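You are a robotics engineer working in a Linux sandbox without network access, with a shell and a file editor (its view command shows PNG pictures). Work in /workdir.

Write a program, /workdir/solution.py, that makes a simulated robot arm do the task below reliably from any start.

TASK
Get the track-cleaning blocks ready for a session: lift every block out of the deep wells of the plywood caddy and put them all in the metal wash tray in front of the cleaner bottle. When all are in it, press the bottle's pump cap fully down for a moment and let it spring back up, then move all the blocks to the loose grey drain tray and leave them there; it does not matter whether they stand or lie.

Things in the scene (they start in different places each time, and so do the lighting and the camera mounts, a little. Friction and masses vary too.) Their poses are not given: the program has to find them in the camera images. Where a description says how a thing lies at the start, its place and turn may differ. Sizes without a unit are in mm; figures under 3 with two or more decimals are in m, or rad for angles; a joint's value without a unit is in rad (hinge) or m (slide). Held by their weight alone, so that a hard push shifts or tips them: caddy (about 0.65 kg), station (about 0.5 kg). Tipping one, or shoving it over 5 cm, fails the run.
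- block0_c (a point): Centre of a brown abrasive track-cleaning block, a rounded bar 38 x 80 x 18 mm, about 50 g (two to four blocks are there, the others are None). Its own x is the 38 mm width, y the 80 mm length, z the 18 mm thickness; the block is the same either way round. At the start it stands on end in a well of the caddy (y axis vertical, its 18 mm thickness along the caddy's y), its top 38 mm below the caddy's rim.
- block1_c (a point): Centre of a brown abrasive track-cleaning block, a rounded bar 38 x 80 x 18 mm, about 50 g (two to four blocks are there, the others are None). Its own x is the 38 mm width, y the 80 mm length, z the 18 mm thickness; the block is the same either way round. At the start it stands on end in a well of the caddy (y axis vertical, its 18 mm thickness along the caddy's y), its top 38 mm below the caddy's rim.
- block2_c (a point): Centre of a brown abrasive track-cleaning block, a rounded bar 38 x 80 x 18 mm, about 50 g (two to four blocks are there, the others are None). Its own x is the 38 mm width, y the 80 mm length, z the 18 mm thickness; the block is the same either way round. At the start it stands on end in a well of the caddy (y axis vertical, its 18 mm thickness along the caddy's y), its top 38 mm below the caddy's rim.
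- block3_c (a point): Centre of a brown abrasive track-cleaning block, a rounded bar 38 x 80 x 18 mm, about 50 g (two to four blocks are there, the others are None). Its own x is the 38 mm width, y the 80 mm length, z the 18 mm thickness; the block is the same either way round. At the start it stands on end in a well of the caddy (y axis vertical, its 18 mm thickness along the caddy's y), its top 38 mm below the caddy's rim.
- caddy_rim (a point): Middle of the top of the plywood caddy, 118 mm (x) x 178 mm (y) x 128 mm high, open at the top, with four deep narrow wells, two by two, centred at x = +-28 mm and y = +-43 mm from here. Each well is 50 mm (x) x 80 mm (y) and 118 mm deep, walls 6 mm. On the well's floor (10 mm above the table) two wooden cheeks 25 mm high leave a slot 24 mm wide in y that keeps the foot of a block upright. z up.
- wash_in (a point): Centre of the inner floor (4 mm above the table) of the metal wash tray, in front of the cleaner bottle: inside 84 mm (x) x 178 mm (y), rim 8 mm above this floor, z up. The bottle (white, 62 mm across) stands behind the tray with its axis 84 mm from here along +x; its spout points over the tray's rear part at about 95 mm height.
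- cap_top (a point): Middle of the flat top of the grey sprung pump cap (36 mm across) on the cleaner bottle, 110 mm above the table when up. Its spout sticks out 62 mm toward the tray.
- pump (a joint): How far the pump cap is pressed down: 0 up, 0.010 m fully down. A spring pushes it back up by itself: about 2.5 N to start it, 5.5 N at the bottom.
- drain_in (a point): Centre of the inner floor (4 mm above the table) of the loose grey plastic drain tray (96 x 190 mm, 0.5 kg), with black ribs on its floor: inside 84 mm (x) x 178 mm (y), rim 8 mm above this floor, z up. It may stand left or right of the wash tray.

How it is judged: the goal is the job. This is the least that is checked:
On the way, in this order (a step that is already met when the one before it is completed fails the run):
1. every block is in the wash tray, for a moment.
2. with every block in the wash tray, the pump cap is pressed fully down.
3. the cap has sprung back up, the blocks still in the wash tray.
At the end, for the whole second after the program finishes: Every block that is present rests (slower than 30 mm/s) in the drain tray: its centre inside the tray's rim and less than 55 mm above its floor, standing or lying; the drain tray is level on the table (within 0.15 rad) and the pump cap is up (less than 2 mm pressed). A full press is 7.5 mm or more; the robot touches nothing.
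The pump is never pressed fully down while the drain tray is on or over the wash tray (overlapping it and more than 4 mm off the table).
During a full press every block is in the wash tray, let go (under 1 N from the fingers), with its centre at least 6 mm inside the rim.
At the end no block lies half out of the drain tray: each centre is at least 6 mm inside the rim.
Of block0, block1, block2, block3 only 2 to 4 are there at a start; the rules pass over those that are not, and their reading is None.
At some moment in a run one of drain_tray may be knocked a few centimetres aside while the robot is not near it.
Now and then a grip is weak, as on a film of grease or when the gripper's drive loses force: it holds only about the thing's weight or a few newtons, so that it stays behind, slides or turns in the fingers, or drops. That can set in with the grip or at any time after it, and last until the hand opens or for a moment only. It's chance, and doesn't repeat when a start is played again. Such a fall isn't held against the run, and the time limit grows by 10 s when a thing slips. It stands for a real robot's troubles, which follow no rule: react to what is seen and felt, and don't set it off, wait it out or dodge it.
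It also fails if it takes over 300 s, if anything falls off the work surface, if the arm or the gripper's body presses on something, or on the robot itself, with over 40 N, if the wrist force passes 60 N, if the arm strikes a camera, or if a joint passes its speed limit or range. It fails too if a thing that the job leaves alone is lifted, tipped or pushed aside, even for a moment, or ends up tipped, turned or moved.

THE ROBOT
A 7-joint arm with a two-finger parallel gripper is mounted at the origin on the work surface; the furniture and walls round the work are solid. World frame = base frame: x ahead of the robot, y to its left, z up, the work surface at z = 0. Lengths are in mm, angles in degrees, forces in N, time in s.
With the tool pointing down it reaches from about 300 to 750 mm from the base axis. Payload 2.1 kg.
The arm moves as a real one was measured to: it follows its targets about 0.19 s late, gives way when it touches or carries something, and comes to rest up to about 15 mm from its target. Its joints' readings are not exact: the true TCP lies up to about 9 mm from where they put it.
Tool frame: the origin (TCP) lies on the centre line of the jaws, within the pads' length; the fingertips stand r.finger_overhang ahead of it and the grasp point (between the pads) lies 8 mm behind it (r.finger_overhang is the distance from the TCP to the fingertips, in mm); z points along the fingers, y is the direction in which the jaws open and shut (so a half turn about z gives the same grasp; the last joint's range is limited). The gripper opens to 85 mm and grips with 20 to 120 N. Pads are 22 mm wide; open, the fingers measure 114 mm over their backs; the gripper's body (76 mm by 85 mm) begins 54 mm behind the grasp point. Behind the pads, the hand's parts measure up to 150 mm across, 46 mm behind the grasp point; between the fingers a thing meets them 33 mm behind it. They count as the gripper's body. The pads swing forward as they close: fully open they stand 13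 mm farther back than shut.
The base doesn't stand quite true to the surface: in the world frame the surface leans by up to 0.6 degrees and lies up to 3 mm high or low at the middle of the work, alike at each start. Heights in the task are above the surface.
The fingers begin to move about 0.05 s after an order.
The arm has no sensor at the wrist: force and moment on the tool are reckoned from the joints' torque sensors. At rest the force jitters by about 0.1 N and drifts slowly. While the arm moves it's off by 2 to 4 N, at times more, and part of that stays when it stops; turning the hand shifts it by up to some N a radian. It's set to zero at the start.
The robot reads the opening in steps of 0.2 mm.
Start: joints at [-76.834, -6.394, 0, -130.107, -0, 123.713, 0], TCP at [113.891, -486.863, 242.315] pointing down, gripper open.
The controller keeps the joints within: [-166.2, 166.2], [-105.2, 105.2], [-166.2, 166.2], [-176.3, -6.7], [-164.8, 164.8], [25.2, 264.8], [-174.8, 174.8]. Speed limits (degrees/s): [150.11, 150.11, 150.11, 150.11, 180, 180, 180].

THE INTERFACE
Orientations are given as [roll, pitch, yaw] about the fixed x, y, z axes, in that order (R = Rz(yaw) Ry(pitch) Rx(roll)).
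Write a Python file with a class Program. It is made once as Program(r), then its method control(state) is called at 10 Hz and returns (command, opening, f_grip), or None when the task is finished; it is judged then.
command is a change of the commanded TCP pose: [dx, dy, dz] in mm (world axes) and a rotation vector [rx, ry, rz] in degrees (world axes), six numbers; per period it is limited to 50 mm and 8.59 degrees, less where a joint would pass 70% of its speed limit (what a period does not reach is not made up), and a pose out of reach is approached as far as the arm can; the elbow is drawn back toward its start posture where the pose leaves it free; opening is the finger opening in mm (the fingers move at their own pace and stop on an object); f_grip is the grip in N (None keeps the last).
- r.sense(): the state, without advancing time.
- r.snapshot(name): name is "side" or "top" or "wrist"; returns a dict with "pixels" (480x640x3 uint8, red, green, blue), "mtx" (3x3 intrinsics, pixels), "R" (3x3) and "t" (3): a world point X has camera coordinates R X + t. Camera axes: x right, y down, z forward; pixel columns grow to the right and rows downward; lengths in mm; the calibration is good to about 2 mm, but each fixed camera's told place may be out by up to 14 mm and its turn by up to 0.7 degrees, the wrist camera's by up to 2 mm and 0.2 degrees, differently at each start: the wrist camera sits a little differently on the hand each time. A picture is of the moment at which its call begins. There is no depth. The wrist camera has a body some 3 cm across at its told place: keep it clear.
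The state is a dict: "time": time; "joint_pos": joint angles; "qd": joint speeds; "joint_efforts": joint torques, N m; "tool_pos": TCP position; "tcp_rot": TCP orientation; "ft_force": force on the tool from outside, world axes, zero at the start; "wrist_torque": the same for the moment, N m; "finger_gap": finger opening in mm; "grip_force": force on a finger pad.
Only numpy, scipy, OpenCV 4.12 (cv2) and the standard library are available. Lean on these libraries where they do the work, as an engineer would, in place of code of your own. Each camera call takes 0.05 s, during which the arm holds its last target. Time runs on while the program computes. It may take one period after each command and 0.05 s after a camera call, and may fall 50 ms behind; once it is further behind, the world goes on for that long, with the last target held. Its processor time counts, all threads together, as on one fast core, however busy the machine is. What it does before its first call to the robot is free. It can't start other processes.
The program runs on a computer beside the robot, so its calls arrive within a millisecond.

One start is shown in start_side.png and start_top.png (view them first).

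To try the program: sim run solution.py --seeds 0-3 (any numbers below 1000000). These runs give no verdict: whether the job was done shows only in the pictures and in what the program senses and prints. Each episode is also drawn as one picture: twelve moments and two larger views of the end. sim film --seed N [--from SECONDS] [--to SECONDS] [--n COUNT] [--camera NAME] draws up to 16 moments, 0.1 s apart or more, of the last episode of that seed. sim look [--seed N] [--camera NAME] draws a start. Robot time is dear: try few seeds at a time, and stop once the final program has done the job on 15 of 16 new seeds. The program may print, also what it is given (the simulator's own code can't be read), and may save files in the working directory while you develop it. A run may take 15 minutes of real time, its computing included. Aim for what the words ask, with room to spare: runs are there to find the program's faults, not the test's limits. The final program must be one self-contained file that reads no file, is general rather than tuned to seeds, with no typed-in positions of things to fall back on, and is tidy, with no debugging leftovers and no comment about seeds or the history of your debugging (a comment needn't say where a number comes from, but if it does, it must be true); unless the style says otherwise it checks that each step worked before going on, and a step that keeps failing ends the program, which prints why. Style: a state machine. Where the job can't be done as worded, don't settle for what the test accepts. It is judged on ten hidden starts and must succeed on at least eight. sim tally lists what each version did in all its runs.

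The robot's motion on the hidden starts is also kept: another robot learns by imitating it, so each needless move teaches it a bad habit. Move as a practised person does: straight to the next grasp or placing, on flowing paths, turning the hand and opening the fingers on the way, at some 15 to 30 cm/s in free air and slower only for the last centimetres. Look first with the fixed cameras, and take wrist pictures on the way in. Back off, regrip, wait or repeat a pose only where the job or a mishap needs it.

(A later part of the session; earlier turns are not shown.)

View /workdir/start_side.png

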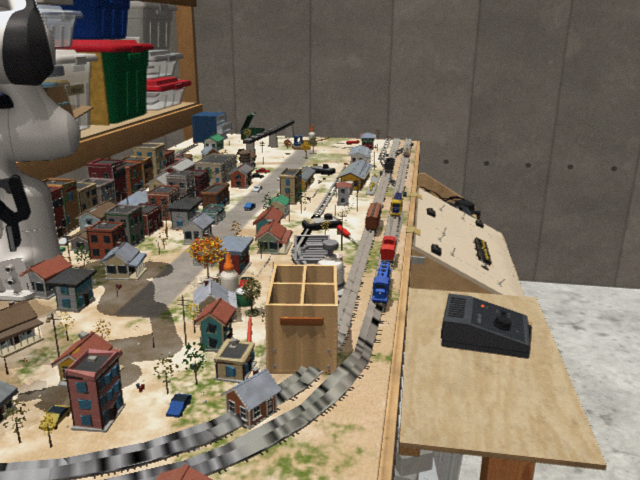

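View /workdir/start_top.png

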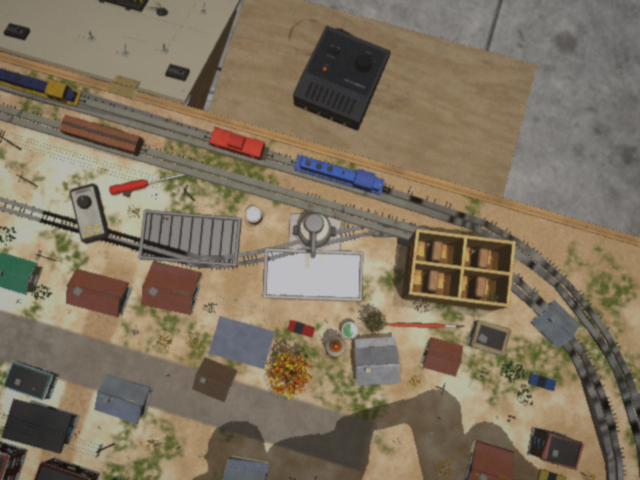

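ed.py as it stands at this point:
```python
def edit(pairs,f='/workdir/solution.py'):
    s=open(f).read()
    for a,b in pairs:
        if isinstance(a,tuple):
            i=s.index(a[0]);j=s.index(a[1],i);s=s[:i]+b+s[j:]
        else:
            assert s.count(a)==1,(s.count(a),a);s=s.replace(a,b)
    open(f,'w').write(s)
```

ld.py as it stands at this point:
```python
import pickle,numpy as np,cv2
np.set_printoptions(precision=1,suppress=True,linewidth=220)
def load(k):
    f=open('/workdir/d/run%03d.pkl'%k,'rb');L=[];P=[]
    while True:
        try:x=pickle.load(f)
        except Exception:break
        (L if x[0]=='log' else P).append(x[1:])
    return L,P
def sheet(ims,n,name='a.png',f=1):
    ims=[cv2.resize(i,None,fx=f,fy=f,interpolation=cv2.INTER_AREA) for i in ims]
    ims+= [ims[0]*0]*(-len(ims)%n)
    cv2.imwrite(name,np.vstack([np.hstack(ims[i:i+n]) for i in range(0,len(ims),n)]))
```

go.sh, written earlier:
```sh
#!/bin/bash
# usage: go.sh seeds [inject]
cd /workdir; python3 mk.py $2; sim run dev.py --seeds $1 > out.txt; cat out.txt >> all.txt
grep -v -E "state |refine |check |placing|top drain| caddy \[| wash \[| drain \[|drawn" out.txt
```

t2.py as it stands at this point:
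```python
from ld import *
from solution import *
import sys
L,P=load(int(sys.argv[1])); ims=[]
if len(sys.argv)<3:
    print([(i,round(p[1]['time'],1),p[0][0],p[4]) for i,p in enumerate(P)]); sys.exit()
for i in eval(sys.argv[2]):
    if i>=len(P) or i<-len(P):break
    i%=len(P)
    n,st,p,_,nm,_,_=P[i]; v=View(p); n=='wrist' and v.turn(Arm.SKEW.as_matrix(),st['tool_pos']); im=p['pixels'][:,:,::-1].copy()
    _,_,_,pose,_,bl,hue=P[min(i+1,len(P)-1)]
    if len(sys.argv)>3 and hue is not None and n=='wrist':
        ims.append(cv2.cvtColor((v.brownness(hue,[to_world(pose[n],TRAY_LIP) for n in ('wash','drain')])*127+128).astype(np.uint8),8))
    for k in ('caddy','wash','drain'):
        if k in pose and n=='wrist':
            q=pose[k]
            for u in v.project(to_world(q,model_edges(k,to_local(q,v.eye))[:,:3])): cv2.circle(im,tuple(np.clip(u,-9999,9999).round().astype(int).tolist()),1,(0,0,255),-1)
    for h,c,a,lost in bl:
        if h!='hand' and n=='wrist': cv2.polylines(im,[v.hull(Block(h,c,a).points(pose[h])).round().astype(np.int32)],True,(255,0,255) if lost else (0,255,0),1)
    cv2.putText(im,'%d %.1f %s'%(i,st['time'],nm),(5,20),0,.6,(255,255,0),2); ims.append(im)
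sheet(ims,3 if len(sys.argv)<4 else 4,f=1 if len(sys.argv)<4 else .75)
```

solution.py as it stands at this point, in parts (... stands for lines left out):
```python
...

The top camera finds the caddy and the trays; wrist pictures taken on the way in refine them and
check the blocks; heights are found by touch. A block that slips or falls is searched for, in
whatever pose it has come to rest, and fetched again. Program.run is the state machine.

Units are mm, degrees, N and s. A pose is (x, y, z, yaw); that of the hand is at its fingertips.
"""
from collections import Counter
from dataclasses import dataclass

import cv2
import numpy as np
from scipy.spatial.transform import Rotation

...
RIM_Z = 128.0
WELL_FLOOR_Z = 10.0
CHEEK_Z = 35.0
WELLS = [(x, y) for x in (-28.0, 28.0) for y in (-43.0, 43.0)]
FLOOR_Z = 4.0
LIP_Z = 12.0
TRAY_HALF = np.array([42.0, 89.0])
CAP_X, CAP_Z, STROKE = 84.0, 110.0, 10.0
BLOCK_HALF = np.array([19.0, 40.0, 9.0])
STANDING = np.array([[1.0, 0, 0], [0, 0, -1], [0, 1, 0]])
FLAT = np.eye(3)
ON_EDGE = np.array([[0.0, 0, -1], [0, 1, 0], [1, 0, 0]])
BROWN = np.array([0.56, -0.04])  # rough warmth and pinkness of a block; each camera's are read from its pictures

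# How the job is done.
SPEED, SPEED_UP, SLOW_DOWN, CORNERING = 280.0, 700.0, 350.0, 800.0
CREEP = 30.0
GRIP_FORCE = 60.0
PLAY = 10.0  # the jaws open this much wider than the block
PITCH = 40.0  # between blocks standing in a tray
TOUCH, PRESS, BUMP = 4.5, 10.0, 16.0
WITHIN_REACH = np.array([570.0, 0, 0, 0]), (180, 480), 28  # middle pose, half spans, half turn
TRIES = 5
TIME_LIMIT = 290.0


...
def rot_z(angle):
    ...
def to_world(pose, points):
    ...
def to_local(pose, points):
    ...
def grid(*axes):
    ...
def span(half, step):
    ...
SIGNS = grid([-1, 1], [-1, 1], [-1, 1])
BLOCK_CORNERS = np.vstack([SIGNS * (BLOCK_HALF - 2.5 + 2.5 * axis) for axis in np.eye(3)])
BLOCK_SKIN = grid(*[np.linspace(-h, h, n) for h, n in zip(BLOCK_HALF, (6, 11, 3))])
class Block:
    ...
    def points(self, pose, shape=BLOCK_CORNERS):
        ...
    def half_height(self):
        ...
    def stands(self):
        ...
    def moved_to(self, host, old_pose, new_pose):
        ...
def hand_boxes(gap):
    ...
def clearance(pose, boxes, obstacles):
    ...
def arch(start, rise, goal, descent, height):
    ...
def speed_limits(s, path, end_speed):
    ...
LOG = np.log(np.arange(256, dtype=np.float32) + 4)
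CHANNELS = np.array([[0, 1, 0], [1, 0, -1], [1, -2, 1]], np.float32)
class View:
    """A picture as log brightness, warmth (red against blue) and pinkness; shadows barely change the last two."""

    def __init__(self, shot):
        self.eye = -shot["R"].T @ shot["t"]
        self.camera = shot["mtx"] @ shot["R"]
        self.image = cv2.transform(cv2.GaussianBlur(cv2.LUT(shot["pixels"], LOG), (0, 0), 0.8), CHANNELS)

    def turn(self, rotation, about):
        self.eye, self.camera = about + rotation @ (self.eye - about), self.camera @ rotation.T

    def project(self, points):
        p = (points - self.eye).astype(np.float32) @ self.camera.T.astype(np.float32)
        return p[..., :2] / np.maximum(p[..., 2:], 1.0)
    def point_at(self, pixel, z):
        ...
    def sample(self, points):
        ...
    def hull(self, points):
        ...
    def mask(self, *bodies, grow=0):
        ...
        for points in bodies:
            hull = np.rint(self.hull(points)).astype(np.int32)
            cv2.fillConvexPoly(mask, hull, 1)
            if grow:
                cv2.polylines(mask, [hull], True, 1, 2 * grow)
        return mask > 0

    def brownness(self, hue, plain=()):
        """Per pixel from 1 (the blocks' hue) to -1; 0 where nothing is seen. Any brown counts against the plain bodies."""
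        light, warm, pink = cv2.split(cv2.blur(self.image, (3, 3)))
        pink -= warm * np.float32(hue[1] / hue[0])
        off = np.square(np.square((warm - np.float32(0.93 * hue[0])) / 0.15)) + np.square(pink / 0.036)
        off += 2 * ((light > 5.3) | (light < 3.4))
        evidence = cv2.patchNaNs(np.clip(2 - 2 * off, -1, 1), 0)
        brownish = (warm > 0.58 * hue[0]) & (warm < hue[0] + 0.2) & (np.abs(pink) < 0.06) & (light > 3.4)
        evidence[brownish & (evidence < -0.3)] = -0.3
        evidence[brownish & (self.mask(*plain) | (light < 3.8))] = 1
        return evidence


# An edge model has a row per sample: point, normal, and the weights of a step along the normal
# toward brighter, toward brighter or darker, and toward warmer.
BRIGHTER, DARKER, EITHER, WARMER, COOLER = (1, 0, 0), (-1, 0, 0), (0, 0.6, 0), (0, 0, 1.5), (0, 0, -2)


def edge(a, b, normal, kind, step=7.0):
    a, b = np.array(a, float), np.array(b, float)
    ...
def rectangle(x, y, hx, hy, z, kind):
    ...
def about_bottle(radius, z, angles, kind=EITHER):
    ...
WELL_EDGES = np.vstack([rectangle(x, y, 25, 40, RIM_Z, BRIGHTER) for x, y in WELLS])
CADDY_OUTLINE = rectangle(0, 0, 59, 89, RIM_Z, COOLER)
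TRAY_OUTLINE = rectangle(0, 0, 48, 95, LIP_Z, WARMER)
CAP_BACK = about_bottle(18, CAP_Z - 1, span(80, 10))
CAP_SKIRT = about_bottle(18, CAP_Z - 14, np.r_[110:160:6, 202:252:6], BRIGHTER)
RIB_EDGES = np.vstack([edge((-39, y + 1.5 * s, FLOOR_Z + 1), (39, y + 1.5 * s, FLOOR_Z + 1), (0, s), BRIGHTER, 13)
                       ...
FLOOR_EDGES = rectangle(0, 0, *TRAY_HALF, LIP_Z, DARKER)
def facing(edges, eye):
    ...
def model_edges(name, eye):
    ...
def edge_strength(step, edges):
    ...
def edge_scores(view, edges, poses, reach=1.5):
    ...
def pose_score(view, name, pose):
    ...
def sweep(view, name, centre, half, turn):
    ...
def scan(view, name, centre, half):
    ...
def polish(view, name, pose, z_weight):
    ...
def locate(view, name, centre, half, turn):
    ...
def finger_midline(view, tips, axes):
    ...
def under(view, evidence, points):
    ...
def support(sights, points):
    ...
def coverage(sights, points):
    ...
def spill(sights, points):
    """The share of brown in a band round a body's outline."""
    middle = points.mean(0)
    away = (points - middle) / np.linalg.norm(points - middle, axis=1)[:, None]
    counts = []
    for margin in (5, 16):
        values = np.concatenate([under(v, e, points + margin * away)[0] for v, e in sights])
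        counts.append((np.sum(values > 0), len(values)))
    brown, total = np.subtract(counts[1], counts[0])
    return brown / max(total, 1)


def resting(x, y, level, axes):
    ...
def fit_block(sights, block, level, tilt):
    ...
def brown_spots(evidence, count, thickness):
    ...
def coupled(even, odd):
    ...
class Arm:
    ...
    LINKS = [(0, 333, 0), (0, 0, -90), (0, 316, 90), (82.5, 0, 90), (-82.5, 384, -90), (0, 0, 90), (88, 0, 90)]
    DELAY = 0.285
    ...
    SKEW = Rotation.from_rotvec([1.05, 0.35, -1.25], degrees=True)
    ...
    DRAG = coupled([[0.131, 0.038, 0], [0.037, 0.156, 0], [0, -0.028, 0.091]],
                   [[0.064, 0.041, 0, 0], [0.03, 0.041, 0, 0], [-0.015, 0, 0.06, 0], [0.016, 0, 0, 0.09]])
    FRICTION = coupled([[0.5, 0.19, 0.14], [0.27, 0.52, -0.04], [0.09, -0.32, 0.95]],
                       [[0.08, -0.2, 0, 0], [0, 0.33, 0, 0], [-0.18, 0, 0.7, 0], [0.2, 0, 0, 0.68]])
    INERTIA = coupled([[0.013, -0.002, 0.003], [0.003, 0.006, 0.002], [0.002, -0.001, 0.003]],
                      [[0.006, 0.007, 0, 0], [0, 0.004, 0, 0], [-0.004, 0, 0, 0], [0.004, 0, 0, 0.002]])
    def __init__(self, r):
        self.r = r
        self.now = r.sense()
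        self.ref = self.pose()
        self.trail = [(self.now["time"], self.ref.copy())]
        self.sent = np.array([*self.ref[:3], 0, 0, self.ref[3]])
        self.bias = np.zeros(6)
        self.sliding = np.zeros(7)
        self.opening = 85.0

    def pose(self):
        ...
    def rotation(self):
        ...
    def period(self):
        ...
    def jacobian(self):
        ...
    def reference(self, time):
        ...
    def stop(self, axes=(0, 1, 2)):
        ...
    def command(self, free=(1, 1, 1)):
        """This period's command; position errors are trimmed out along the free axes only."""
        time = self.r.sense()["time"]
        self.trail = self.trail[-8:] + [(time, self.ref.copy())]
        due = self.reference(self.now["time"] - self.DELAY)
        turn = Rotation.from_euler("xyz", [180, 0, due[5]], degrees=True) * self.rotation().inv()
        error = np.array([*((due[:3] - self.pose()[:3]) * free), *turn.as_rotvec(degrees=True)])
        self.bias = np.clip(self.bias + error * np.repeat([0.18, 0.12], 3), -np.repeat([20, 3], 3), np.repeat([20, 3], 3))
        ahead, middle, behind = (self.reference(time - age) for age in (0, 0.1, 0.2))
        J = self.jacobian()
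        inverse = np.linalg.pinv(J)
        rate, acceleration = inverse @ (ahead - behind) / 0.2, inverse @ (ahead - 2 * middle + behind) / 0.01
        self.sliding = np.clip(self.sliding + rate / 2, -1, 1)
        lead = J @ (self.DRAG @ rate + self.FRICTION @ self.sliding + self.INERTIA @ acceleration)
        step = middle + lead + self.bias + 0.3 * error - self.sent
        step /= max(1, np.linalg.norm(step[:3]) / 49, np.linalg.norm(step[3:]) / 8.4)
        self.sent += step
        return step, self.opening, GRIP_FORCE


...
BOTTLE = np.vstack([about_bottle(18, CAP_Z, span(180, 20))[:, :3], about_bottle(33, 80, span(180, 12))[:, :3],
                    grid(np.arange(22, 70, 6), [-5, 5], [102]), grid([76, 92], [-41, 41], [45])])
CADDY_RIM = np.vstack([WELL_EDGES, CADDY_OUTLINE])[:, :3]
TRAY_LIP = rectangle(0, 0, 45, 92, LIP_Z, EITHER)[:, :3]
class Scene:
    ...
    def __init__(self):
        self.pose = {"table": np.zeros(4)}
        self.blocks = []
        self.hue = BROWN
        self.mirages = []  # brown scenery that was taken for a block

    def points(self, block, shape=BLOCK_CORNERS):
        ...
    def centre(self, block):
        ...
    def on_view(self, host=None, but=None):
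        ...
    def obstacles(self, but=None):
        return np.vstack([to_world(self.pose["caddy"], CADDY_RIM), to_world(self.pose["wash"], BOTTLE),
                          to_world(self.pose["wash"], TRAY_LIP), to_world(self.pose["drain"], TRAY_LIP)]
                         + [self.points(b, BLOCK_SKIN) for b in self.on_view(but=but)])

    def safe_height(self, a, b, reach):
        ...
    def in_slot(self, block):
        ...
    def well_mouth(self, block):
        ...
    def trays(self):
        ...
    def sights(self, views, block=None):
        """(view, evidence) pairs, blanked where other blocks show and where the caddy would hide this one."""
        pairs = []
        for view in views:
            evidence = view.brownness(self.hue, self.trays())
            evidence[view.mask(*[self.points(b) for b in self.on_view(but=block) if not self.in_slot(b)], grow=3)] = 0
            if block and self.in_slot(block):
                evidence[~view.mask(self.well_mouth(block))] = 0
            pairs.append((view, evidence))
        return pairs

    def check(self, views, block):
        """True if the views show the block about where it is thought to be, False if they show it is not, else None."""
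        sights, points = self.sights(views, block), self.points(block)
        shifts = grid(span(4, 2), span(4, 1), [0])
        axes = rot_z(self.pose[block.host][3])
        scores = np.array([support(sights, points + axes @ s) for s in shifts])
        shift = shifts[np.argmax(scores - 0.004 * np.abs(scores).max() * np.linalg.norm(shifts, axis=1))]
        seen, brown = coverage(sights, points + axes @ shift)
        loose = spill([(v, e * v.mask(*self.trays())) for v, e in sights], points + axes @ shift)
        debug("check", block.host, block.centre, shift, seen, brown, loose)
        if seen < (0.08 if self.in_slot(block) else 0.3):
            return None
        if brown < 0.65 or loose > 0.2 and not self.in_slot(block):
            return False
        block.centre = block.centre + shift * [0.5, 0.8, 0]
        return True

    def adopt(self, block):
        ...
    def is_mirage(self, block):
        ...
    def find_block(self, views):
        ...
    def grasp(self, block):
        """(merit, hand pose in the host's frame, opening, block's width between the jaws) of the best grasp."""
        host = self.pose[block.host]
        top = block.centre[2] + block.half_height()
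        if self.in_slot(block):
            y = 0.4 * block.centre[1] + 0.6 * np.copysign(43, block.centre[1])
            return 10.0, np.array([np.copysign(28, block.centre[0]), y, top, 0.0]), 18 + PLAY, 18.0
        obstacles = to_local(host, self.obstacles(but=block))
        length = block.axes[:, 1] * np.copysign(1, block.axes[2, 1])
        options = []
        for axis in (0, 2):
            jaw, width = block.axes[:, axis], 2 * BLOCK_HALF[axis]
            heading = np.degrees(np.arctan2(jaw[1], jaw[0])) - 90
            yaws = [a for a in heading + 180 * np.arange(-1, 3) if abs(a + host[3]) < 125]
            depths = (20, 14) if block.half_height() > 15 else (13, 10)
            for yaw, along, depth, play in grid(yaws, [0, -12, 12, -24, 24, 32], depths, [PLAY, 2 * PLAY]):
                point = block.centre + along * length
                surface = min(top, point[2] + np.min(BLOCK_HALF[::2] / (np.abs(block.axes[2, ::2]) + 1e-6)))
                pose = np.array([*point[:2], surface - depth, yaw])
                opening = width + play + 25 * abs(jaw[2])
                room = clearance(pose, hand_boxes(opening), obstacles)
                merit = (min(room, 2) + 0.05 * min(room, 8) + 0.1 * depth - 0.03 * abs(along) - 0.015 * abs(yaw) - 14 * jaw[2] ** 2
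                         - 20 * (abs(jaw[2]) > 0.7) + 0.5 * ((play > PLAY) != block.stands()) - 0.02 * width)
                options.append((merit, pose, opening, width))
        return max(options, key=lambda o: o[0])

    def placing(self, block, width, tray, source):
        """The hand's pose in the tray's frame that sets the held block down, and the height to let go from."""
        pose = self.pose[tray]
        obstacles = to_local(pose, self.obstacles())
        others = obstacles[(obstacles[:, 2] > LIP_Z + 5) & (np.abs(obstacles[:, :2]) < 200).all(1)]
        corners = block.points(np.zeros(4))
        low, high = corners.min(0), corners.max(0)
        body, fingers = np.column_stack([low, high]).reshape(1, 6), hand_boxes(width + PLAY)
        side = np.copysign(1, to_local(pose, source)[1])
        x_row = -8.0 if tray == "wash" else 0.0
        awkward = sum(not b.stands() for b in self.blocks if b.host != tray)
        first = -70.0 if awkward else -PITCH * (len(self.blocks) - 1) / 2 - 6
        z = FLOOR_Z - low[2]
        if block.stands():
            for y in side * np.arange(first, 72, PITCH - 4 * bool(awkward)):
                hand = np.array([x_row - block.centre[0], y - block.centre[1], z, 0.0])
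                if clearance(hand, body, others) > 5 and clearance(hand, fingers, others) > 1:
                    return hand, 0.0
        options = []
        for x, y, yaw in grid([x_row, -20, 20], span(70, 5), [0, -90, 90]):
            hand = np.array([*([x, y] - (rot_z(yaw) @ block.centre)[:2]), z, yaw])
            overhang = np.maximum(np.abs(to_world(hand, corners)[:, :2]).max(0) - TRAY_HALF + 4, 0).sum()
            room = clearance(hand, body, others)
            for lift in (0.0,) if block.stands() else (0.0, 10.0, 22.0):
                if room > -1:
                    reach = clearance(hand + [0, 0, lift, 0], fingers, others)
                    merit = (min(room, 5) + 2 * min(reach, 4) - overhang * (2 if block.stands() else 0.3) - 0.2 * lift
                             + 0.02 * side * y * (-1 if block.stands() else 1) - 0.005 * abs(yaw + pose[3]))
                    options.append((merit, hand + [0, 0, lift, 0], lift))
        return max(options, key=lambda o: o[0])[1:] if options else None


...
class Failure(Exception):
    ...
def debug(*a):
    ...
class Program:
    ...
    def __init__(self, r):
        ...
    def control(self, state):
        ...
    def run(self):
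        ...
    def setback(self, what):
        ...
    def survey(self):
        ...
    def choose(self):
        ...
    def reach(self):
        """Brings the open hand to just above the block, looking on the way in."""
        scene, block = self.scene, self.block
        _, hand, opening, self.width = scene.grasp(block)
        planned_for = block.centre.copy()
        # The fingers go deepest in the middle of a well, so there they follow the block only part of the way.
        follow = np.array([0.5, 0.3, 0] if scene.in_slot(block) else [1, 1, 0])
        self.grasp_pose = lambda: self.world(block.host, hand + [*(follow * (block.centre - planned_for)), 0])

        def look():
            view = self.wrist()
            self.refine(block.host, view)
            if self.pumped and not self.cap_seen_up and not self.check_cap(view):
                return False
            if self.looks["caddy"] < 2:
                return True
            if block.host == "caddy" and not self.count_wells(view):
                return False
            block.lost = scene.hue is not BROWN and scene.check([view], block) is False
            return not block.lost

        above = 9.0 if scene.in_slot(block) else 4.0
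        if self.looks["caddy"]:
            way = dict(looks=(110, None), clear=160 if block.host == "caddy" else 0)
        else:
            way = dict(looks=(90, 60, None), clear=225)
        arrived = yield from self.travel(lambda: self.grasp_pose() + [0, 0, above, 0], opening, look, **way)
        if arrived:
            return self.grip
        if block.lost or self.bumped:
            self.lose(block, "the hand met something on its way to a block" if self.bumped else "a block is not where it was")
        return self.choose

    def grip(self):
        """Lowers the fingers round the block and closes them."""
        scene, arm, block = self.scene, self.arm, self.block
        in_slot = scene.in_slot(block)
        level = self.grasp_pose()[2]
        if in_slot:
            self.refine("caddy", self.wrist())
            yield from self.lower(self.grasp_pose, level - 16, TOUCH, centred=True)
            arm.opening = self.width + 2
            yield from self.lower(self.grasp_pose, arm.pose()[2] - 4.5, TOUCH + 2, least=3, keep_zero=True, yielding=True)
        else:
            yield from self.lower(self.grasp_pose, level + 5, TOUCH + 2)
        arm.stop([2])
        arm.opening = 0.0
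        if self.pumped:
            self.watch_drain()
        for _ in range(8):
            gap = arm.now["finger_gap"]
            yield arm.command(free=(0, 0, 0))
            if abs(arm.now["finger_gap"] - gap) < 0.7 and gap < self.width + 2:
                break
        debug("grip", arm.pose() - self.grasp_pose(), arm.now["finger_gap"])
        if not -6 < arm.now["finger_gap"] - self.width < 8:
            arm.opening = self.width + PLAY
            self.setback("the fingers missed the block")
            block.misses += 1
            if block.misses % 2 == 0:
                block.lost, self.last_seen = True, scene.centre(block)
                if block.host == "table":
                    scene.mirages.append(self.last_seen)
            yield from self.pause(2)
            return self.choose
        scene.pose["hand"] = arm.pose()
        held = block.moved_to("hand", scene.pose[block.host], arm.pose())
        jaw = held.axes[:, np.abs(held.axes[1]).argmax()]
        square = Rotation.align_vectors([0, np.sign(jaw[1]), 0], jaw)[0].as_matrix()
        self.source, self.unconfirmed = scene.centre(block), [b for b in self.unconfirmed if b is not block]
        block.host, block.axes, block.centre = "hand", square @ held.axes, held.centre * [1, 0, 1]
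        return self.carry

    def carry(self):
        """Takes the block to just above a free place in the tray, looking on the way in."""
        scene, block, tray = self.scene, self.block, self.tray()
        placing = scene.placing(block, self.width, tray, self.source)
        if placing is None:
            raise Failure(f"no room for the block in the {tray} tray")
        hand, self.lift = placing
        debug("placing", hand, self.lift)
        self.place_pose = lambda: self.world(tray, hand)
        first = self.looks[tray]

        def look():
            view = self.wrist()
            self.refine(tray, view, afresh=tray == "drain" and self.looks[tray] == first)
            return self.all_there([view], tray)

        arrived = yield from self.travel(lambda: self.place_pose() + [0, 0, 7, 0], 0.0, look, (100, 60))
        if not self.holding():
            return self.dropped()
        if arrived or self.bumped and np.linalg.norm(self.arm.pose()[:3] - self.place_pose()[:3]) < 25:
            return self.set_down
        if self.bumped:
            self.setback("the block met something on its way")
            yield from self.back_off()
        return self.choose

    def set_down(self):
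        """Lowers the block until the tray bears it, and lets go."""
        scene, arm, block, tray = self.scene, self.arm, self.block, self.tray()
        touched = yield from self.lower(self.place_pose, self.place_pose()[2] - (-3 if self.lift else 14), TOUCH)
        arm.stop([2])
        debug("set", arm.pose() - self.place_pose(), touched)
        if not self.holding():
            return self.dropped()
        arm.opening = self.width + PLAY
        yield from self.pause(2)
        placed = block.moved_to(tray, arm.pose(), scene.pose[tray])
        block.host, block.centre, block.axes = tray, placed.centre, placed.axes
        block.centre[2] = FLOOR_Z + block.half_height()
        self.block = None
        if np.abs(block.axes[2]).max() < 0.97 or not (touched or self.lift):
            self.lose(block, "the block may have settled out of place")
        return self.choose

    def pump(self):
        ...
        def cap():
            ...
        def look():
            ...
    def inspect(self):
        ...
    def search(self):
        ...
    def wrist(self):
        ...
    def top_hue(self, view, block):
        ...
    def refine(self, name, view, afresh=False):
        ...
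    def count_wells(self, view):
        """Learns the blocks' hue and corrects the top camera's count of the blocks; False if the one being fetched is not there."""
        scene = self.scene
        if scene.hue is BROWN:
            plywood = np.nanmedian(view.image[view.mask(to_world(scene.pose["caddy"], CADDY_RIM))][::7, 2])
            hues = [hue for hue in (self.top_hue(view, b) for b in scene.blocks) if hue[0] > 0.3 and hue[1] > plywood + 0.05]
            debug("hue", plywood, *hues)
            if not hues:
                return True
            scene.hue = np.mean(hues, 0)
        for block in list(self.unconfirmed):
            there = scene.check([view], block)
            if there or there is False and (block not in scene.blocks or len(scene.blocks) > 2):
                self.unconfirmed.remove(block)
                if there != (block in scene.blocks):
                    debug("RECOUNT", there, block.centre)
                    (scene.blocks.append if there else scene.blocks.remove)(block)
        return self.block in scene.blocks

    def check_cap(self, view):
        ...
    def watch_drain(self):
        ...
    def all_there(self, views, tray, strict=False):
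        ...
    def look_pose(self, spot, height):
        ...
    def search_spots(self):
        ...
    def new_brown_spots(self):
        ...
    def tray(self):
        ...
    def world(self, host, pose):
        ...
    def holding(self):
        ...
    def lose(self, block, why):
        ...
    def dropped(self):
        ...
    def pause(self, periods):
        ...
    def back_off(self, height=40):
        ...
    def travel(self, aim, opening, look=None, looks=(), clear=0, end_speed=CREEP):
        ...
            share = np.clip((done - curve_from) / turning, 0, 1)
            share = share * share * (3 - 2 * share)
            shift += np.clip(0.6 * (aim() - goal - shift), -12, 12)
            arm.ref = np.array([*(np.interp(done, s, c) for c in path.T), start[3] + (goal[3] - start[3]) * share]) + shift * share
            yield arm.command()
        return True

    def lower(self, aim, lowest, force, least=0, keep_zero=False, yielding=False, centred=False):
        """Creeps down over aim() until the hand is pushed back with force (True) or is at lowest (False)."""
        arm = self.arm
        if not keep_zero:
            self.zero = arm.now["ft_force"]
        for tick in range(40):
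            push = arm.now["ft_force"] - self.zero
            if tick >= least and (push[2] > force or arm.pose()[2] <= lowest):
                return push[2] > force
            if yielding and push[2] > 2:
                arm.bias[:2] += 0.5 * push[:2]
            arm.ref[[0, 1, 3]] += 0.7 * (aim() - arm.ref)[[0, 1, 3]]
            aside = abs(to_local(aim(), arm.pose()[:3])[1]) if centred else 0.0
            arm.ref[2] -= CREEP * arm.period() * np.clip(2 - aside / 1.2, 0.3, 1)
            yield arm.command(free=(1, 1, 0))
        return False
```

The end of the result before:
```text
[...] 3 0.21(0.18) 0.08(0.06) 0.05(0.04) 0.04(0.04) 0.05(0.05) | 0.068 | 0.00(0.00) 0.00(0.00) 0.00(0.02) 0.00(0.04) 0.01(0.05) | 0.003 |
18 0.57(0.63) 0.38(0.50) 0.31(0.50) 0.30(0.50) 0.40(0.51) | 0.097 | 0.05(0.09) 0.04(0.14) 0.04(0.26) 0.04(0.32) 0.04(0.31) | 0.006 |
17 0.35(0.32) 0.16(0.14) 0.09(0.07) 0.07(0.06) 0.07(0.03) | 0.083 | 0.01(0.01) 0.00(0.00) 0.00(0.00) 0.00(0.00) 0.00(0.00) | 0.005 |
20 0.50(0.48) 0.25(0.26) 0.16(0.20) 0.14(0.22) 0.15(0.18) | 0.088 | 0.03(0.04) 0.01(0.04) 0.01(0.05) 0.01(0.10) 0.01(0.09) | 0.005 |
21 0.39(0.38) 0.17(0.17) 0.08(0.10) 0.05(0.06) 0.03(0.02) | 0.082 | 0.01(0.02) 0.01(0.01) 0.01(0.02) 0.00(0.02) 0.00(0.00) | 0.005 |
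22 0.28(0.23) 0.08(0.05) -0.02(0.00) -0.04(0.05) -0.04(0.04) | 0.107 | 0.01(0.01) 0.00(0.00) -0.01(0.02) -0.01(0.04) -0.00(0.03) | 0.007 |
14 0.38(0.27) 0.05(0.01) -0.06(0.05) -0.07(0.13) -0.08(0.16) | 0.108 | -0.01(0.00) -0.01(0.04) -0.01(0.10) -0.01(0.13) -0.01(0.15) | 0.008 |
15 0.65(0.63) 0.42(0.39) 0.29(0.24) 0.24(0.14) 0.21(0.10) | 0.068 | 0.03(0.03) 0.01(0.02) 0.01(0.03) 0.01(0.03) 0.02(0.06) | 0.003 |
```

```bash
cd /workdir; python3 - <<'E'
from ed import edit
edit([
(("    def brownness(","# An edge model"),'''    def brownness(self, hue, backdrops=()):
        """Per pixel from 1 (the blocks' hue) to -1; 0 where nothing is seen.

        Glare draws a block's hue toward that of its backdrop, so in front of one of the (body, share)
        backdrops it is enough to lie that share of the way from the backdrop's hue to the blocks'.
        """
        light, warm, pink = cv2.split(cv2.blur(self.image, (3, 3)))
        tint = pink - warm * np.float32(hue[1] / hue[0])
        off = np.square(np.square((warm - np.float32(0.93 * hue[0])) / 0.15)) + np.square(tint / 0.036)
        evidence = cv2.patchNaNs(np.clip(2 - 2 * off, -1, 1), 0)
        brownish = (warm > 0.58 * hue[0]) & (warm < hue[0] + 0.2) & (np.abs(tint) < 0.06)
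        evidence[brownish & (evidence < -0.3)] = -0.3
        evidence[brownish & (light < 3.8)] = 1
        for body, share in backdrops:
            inside = self.mask(body) & np.isfinite(light)
            hues, plain = np.column_stack([warm[inside], 3 * pink[inside]]), evidence[inside] < 0
            if plain.sum() > 500:
                backdrop = np.median(hues[plain][::9], 0)
                way = hue * [1, 3] - backdrop
                along, beside = ((hues - backdrop) @ np.array([way, [way[1], -way[0]]]).T / np.linalg.norm(way)).T
                along /= np.linalg.norm(way)
                fits = (np.abs(beside) < 0.17) & (along < 1.5)
                evidence[inside] = np.maximum(evidence[inside], np.where(fits, np.clip((along - share) / 0.12, -1, 1), -1))
        evidence[(light < 3.4) | (light > 5.3)] = -1
        return evidence


'''),
("            evidence = view.brownness(self.hue, self.trays())\n",'''            if view.evidence is None:
                wells = to_world(self.pose["caddy"], WELL_EDGES[:, :3])
                view.evidence = view.brownness(self.hue, [(wells, 0.62)] + [(tray, 0.35) for tray in self.trays()])
            evidence = view.evidence.copy()
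'''),
("    def turn(self, rotation","        self.evidence = None  # its brownness, once that is needed\n\n    def turn(self, rotation"),
("CHANNELS)\n\n        self.evidence","CHANNELS)\n        self.evidence"),
("    def check(self, views, block):\n        \"\"\"True if the views show the block about where it is thought to be, False if they show it is not, else None.\"\"\"",
 "    def check(self, views, block, least=0.6):\n        \"\"\"True if the views show the block about where it is thought to be, False if they show it is not, else None.\"\"\""),
("if brown < 0.65 or loose > 0.2 and not self.in_slot(block):","if brown < least or loose > 0.25 and not self.in_slot(block):"),
("        block.centre = block.centre + shift * [0.5, 0.8, 0]\n","        if seen > 0.95 or self.in_slot(block):\n            block.centre = block.centre + 0.5 * shift\n"),
('''            there = scene.check([view], block)
            if there or''','''            there = scene.check([view], block, 0.2 if block in scene.blocks else 0.8)
            if there or'''),
("scene.check([view], block) is False\n            return not","scene.check([view], block, 0.4 if scene.in_slot(block) else 0.6) is False\n            return not"),
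# approach
("        above = 9.0 if scene.in_slot(block) else 4.0\n","        above = scene.centre(block)[2] + block.half_height() + (9 if scene.in_slot(block) else 2) - self.grasp_pose()[2]\n"),
("self.grasp_pose, level + 5, TOUCH + 2)","self.grasp_pose, level + 5, TOUCH, centred=True, speed=1.4 * CREEP)"),
("yielding=False, centred=False):","yielding=False, centred=False, speed=CREEP):"),
("            arm.ref[2] -= CREEP * arm.period() * np.clip(2 - aside / 1.2, 0.3, 1)","            arm.ref[2] -= speed * arm.period() * np.clip(2 - aside / 1.5, 0.3, 1)"),
("            self.zero = arm.now[\"ft_force\"]\n","            self.zero = np.median(arm.forces, 0)\n"),
("        self.sliding = np.zeros(7)\n","        self.sliding = np.zeros(7)\n        self.forces = deque(maxlen=7)  # the latest readings, whose zero drifts\n"),
("        time = self.r.sense()[\"time\"]\n        self.trail","        time = self.r.sense()[\"time\"]\n        self.forces.append(self.now[\"ft_force\"])\n        self.trail"),
("import Counter","import Counter, deque"),
("depths = (20, 14) if","depths = (17, 12) if"),
("[PLAY, 2 * PLAY]):","[PLAY, PLAY + 4, 2 * PLAY]):"),
("+ 0.5 * ((play > PLAY) != block.stands()) - 0.02 * width)","+ 0.1 * min(play, PLAY + 4 if block.stands() else 2 * PLAY) - 0.02 * width)"),
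# stacking and snags
("        return max(options, key=lambda o: o[0])[1:] if options else None",'''        for below in self.on_view(tray):
            if not block.stands() and below.centre[2] < FLOOR_Z + 16:
                lengthwise = [np.degrees(np.arctan2(b.axes[1, 1], b.axes[0, 1])) for b in (below, block)]
                yaw = (lengthwise[0] - lengthwise[1] + 90) % 180 - 90
                hand = np.array([*(below.centre - rot_z(yaw) @ block.centre)[:2], below.centre[2] + below.half_height() - low[2], yaw])
                if clearance(hand + [0, 0, 3, 0], body, others) > 0:
                    options.append((2 * min(clearance(hand, fingers, others), 4) - 3, hand, 0.0))
        return max(options, key=lambda o: o[0])[1:] if options else None'''),
("        block.centre[2] = FLOOR_Z + block.half_height()\n","        if block.centre[2] < FLOOR_Z + block.half_height() + self.lift + 12 or block.stands():\n            block.centre[2] = FLOOR_Z + block.half_height()\n"),
("                         + [self.points(b, BLOCK_SKIN) for b in self.on_view(but=but)])","                         + [self.points(b, BLOCK_SKIN) for b in self.on_view(but=but)] + self.snags)"),
("        self.mirages = []","        self.snags = []  # where a carried block met something unknown\n        self.mirages = []"),
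("            self.setback(\"the block met something on its way\")\n","            self.setback(\"the block met something on its way\")\n            scene.snags.append(to_world(self.arm.pose(), block.centre - [0, 0, block.half_height()]))\n"),
])
E
cat > t10.py <<'E'
from ld import *
import solution as S,sys,types
from solution import *
np.set_printoptions(precision=2)
rec=[]
S.debug=lambda *a: rec.append(a)
def mkview(k,st,p,held):
    pr=Program.__new__(Program);pr.r=types.SimpleNamespace(snapshot=lambda n:p,finger_overhang=11.,sense=lambda:st);pr.arm=Arm(pr.r);pr.camera_slip=None;pr.block=held;pr.width=18
    return pr.wrist()
SK=Arm.SKEW
def scene(pose,bl,hue):
    sc=Scene();sc.pose=pose;sc.hue=hue;sc.blocks=[Block(h,c.copy(),a,False) for h,c,a,l in bl];return sc
if __name__=='__main__':
 for k in eval(sys.argv[1]):
  L,P=load(k);Arm.SKEW=SK if k>=17 else Rotation.identity();R={'caddy':[],'wash':[],'drain':[]};neg=[]
  for i,(n,st,p,pose,nm,bl,hue) in enumerate(P[:-1]):
    if n!='wrist' or i<3 or (k==18 and st['time']>40):continue
    sc=scene(P[i+1][3],bl,P[-1][6]);held=[b for b in sc.blocks if b.host=='hand'];v=mkview(k,st,p,held[0] if held else None)
    for b in sc.on_view():
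        if np.linalg.norm(sc.centre(b)[:2]-st['tool_pos'][:2])>130 or np.allclose(pose[b.host],sc.pose[b.host]):continue
        r=sc.check([v],b);a=rec[-1]
        if r is not None:R[b.host].append((a[5],a[6],i))
        if b.host!='caddy':
            b2=Block(b.host,b.centre+[0,20,0],b.axes);sc.blocks[sc.blocks.index(b)]=b2;r=sc.check([v],b2);sc.blocks[sc.blocks.index(b2)]=b
            if r is not None:neg.append(r)
  print(k,*['%s n%d brown %.2f(#%d) spill %.2f(#%d)'%(h,len(r),min(r)[0],min(r)[2],max(x[1] for x in r),max(r,key=lambda x:x[1])[2]) for h,r in R.items() if r],'shifted accepted %d/%d'%(sum(neg),len(neg)))
E
export OMP_NUM_THREADS=1 OPENBLAS_NUM_THREADS=1; python3 t10.py "[3,6,7]+list(range(13,23))"
```

```text
3 caddy n13 brown 0.94(#3) spill 0.00(#3) wash n28 brown 0.91(#20) spill 0.00(#25) drain n9 brown 0.88(#39) spill 0.00(#28) shifted accepted 8/37
6 caddy n8 brown 0.97(#3) spill 0.00(#3) wash n18 brown 0.90(#12) spill 0.01(#20) drain n6 brown 0.94(#30) spill 0.01(#30) shifted accepted 1/24
7 caddy n4 brown 0.98(#3) spill 0.00(#3) wash n9 brown 0.92(#9) spill 0.00(#10) drain n3 brown 0.94(#21) spill 0.00(#21) shifted accepted 0/12
13 caddy n7 brown 0.95(#8) spill 0.00(#3) wash n10 brown 0.91(#12) spill 0.01(#10) drain n7 brown 0.83(#26) spill 0.04(#25) shifted accepted 0/17
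14 caddy n7 brown 0.94(#4) spill 0.00(#3) wash n10 brown 0.91(#13) spill 0.02(#10) drain n3 brown 0.91(#23) spill 0.00(#22) shifted accepted 0/13
15 caddy n6 brown 0.98(#8) spill 0.00(#3) wash n10 brown 0.94(#12) spill 0.00(#10) drain n4 brown 0.94(#23) spill 0.02(#23) shifted accepted 0/14
16 caddy n20 brown 0.95(#3) spill 0.00(#3) wash n28 brown 0.91(#23) spill 0.01(#24) drain n11 brown 0.93(#43) spill 0.01(#37) shifted accepted 7/39
17 caddy n13 brown 0.94(#3) spill 0.00(#3) wash n19 brown 0.89(#10) spill 0.01(#29) drain n7 brown 0.95(#31) spill 0.00(#27) shifted accepted 1/26
18 caddy n20 brown 0.92(#12) spill 0.00(#3) wash n24 brown 0.92(#28) spill 0.02(#22) shifted accepted 4/24
19 caddy n10 brown 0.96(#23) spill 0.00(#3) wash n4 brown 0.69(#15) spill 0.00(#10) shifted accepted 0/4
20 caddy n20 brown 0.93(#8) spill 0.00(#3) wash n19 brown 0.97(#22) spill 0.00(#23) drain n7 brown 0.99(#37) spill 0.42(#38) shifted accepted 1/26
21 caddy n13 brown 0.96(#4) spill 0.00(#3) wash n19 brown 0.95(#18) spill 0.00(#10) drain n8 brown 0.94(#33) spill 0.00(#33) shifted accepted 3/27
22 caddy n12 brown 0.98(#3) spill 0.00(#3) wash n19 brown 0.96(#18) spill 0.00(#19) drain n7 brown 0.94(#33) spill 0.00(#27) shifted accepted 2/25
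```

```bash
cd /workdir; cat > t2.py <<'E'
from t10 import *
L,P=load(int(sys.argv[1])); ims=[]
if len(sys.argv)<3:
    print([(i,round(p[1]['time'],1),p[0][0],p[4]) for i,p in enumerate(P)]); sys.exit()
for i in eval(sys.argv[2]):
    if isinstance(i,float): i=int(np.argmin([abs(p[1]['time']-i) for p in P]))
    if i>=len(P) or i<-len(P):break
    i%=len(P)
    n,st,p,_,nm,bl0,_=P[i]; im=p['pixels'][:,:,::-1].copy()
    _,_,_,pose,_,bl,hue=P[min(i+1,len(P)-1)]
    if n=='wrist':
        sc=scene(pose,bl0,hue);held=[b for b,x in zip(sc.blocks,bl0) if b.host=='hand' and not x[3]];v=mkview(0,st,p,held[0] if held else None);sc.sights([v])
        for k in ('caddy','wash','drain'):
            q=pose[k]
            for u in v.project(to_world(q,model_edges(k,to_local(q,v.eye))[:,:3])): cv2.circle(im,tuple(np.clip(u,-9999,9999).round().astype(int).tolist()),1,(0,0,255),-1)
        for h,c,a,lost in bl:
            if h!='hand': cv2.polylines(im,[v.hull(Block(h,c,a).points(pose[h])).round().astype(np.int32)],True,(255,0,255) if lost else (0,255,0),1)
    cv2.putText(im,'%d %.1f %s'%(i,st['time'],nm),(5,20),0,.6,(255,255,0),2); ims.append(im)
    if len(sys.argv)>3: ims.append(cv2.cvtColor((v.evidence*127+128).astype(np.uint8),8) if n=='wrist' else im*0)
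sheet(ims,3 if len(sys.argv)<4 else 4,f=1 if len(sys.argv)<4 else .75)
E
python3 t2.py 20 "[37,38,-2,10]" e
```

View /workdir/a.png

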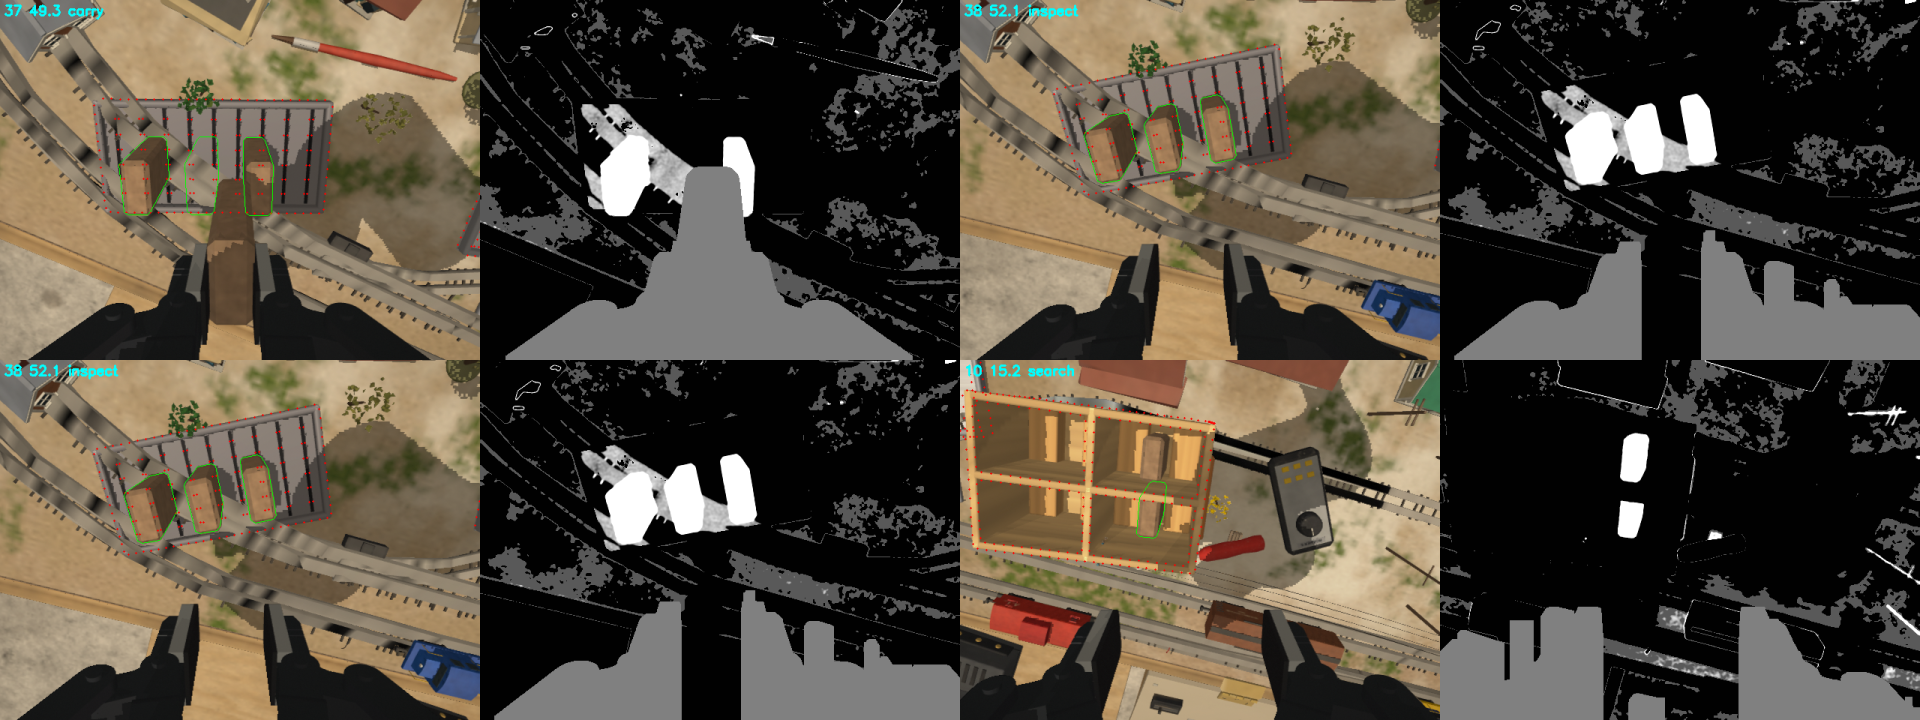

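```bash
cd /workdir; python3 - <<'E'
from ed import edit
edit([
("[(wells, 0.62)] + [(tray, 0.35) for tray in self.trays()])","zip([wells, *self.trays()], (0.62, 0.35, 0.62)))"),
("np.sum(values > 0), len(values)","np.sum(values > 0.9), len(values)"),
(("            for y in side * np.arange(first","        options = []\n        for x, y, yaw"),'''            placed = to_local(pose, np.vstack([np.empty((0, 3))] + [self.points(b, BLOCK_SKIN) for b in self.on_view(tray)]))
            for y in side * np.arange(first, 72, 2):
                hand = np.array([x_row - block.centre[0], y - block.centre[1], z, 0.0])
                if (clearance(hand, body, placed) > (SPACING - 5 if awkward else SPACING) and clearance(hand, body, others) > 5
                        and clearance(hand, fingers, others) > 1):
                    return hand, 0.0
'''),
("PITCH = 40.0  # between","SPACING = 21.0  # between"),
("-PITCH * (len(self.blocks) - 1) / 2 - 6","-(SPACING + 19) * (len(self.blocks) - 1) / 2 - 6"),
])
E
cat > inj2.py <<'E'
_rng=np.random.default_rng()
_plan=dict(n=int(_rng.integers(0,5)),dt=float(_rng.uniform(0.9,2.8)),k=-1,t0=None,prev=None)
def _h(s,st,out):
    p=_plan
    if s.nm()=='carry' and p['prev']!='carry':
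        p['k']+=1
        if p['k']==0: p['n']=int(_rng.integers(0,2*len(s.scene.blocks)))
        if p['k']==p['n']: p['t0']=st['time']+p['dt']; print('INJECT carry',p['k'],'at %.1f'%p['t0'])
    p['prev']=s.nm()
    if p['t0'] and p['t0']<=st['time']<p['t0']+.15: return out[0],s.width+4,out[2]
    return out
Program.hook=_h
E
sed -i 's/|drawn"/|drawn| slip | hue | cap | set \\[| found"/; s/| caddy \\\[| wash \\\[| drain \\\[/|[0-9] (caddy|wash|drain) \\[/' go.sh; cat go.sh; ./go.sh 14-19 inj2.py
```

```text
#!/bin/bash
# usage: go.sh seeds [inject]
cd /workdir; python3 mk.py $2; sim run dev.py --seeds $1 > out.txt; cat out.txt >> all.txt
grep -v -E "state |refine |check |placing|top drain|[0-9] (caddy|wash|drain) \[|drawn| slip | hue | cap | set \[| found" out.txt
seed 14: ran (40.15 s, 1.0 s of it while the program computed)
  peaks (forces smoothed over 0.04 s; joint_speed as a share of its limit): {'wrist_N': 14.79, 'joint_speed': 0.31}
  printed:
    record 23
      0.2 [ 0.64 -0.03  0.64 -0.03  0.86 -0.21  0.75 -0.16] 2
      4.8 grip [ 1.19 -1.88 -7.7   0.11] 15.94
      12.7 grip [ 3.08 -0.68 -7.44  0.14] 15.94
    INJECT carry 1 at 13.7
    14.1 s: the block slipped out of the fingers
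      16.1 adopted caddy [-27. -41.  50.] [0. 1. 0.]
      18.5 grip [ 1.33 -0.87  1.69  0.1 ] 0.21
    18.5 s: the fingers missed the block
      21.1 grip [ 2.    0.15  1.57 -0.31] 0.21
    21.1 s: the fingers missed the block
      24.0 adopted caddy [-24.61 -31.35  75.85] [0.05 1.   0.01]
    24.9 s: a block is not where it was
      27.4 adopted caddy [-24.03 -32.02  75.96] [0.05 1.   0.03]
    28.4 s: a block is not where it was
      30.9 adopted caddy [-23.82 -31.6   76.3 ] [0.08 1.   0.03]
    31.9 s: a block is not where it was
      34.4 adopted caddy [-24.56 -31.7   76.35] [0.08 1.   0.03]
    35.3 s: a block is not where it was
      37.9 adopted caddy [-24.49 -31.98  75.98] [0.05 1.   0.03]
    38.8 s: a block is not where it was
    Stopped: a block is not where it was, 5 times
seed 15: ran (56.43 s, 0.18 s of it while the program computed)
  peaks (forces smoothed over 0.04 s; joint_speed as a share of its limit): {'wrist_N': 15.83, 'joint_speed': 0.51}
  printed:
    record 26
      0.1 [ 0.62 -0.06  0.75 -0.23  0.62 -0.06  0.61 -0.05] 3
      5.6 grip [ 1.55 -1.   -6.92 -0.5 ] 15.94
    INJECT carry 0 at 6.7
    7.1 s: the block slipped out of the fingers
      9.3 adopted table [656.45   2.77  11.  ] [0. 0. 1.]
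      11.7 grip [0.08 0.65 0.92 0.3 ] 36.43
      19.7 grip [ 1.94  1.21 -5.09 -0.27] 15.73
      26.9 grip [ 1.2   0.16 -5.73 -0.19] 15.73
      33.6 press True 9.40 [-0.98  1.05 -9.4  -0.27]
      35.7 grip [-0.87 -0.15 -3.78  0.16] 16.56
      42.0 grip [ 0.5  -1.45 -1.73 -0.2 ] 16.77
      49.3 grip [1.75 1.29 3.   0.08] 36.23
    Done: all 3 blocks are washed and in the drain tray.
seed 16: ran (51.35 s, 0.9 s of it while the program computed)
  peaks (forces smoothed over 0.04 s; joint_speed as a share of its limit): {'wrist_N': 14.73, 'joint_speed': 0.41}
  printed:
    record 25
      0.1 [ 0.86 -0.24  0.63 -0.06  0.85 -0.23  0.62 -0.05] 2
      4.5 grip [ 0.68 -1.83 -8.19  0.07] 15.94
      11.9 grip [ 1.9  -0.14 -8.33  0.3 ] 15.94
      18.3 press True 11.83 [ -0.97  -0.24 -11.83   0.16]
      20.6 grip [-0.32  0.07 -0.54 -0.06] 16.56
    INJECT carry 2 at 21.8
    22.2 s: the block slipped out of the fingers
      24.5 adopted table [579.02 154.26  45.44] [ 0.43  0.9  -0.04]
      27.7 grip [ 0.11 -0.94 -4.87  0.05] 0.00
    27.7 s: the fingers missed the block
      29.7 grip [ 1.43 -0.41 -1.33 -0.14] 0.00
    29.7 s: the fingers missed the block
      33.7 spots
      35.7 spots [574.64 134.3   20.  ] [576.7  172.91  20.  ]
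      40.2 spots [574.64 134.3   20.  ] [576.71 178.7   20.  ]
      46.4 spots [574.64 134.3   20.  ] [576.71 178.7   20.  ]
    Stopped: a block is nowhere to be seen
seed 17: ran (56.66 s, 0.26 s of it while the program computed)
  peaks (forces smoothed over 0.04 s; joint_speed as a share of its limit): {'wrist_N': 13.1, 'joint_speed': 0.32}
  printed:
    record 24
      0.2 [ 0.73 -0.05  0.74 -0.06  0.74 -0.06  0.89 -0.18] 3
      5.7 grip [ 1.7  -0.59 -8.24 -0.38] 15.94
      12.6 grip [ 1.82 -0.12 -8.24  0.01] 15.94
      19.6 grip [ 2.01 -0.53 -8.02 -0.11] 15.94
    20.0 s: the block slipped out of the fingers
      22.4 adopted caddy [-29.   42.5  50. ] [0. 1. 0.]
      25.0 grip [ 1.69  0.32 -8.08  0.06] 15.94
    INJECT carry 3 at 27.6
    28.0 s: the block slipped out of the fingers
      30.8 adopted wash [-6.6  31.08 41.83] [0. 1. 0.]
      33.3 press True 9.65 [-0.14 -1.16 -9.65 -0.03]
      35.5 grip [-0.08 -1.14 -4.12 -0.05] 16.56
      42.8 grip [ 0.12 -0.81 -4.72 -0.07] 16.77
      50.1 grip [ 0.33 -1.17 -4.3  -0.11] 16.97
    Done: all 3 blocks are washed and in the drain tray.
seed 18: ran (62.83 s, 0.07 s of it while the program computed)
  peaks (forces smoothed over 0.04 s; joint_speed as a share of its limit): {'wrist_N': 13.78, 'joint_speed': 0.43}
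  printed:
    record 27
      0.1 [ 0.65 -0.04  0.65 -0.04  0.64 -0.05  0.65 -0.05] 4
      5.7 grip [ 2.14 -0.94 -8.02 -0.37] 15.94
      13.0 grip [ 1.9  -0.02 -8.08  0.02] 15.94
      20.3 grip [ 2.31 -0.05 -8.   -0.03] 15.94
      27.8 grip [ 2.27 -0.07 -8.43 -0.  ] 15.94
      34.1 press True 9.86 [-1.47  0.35 -9.86  0.08]
      36.2 grip [-0.97  0.48 -1.61  0.09] 16.35
      43.1 grip [ 0.52 -1.07 -2.51 -0.23] 16.77
    INJECT carry 5 at 45.9
      49.6 grip [ 0.31 -0.86 -4.4  -0.11] 16.56
      56.4 grip [ 0.45 -0.97 -2.68 -0.18] 16.77
    Done: all 4 blocks are washed and in the drain tray.
seed 19: ran (62.38 s, 0.28 s of it while the program computed)
  peaks (forces smoothed over 0.04 s; joint_speed as a share of its limit): {'wrist_N': 12.03, 'joint_speed': 0.49}
  printed:
    record 28
      0.1 [ 0.85 -0.17  0.63 -0.02  0.64 -0.03  0.64 -0.03] 3
      4.5 grip [ 1.33 -1.11 -6.55  0.22] 15.94
      12.1 grip [ 2.38  0.36 -6.71  0.19] 15.94
    INJECT carry 1 at 14.6
    15.0 s: the block slipped out of the fingers
      17.7 spots [496.11 -45.88  20.  ] [452.37 -60.63  20.  ]
      19.7 adopted table [478.32 -52.04  21.  ] [1. 0. 0.]
      22.2 grip [ 2.38 -0.54 -0.99  0.46] 16.56
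      31.3 grip [ 1.94 -0.97 -5.23 -0.05] 15.73
      37.8 press True 10.26 [ -1.24  -0.69 -10.26   0.34]
      40.2 grip [ 0.15 -0.04 -2.8  -0.61] 16.35
      47.1 grip [-0.16  0.48 -1.71  0.16] 16.77
      54.9 grip [-0.26  0.1  -1.09  0.25] 16.77
    Done: all 3 blocks are washed and in the drain tray.
6 run
```

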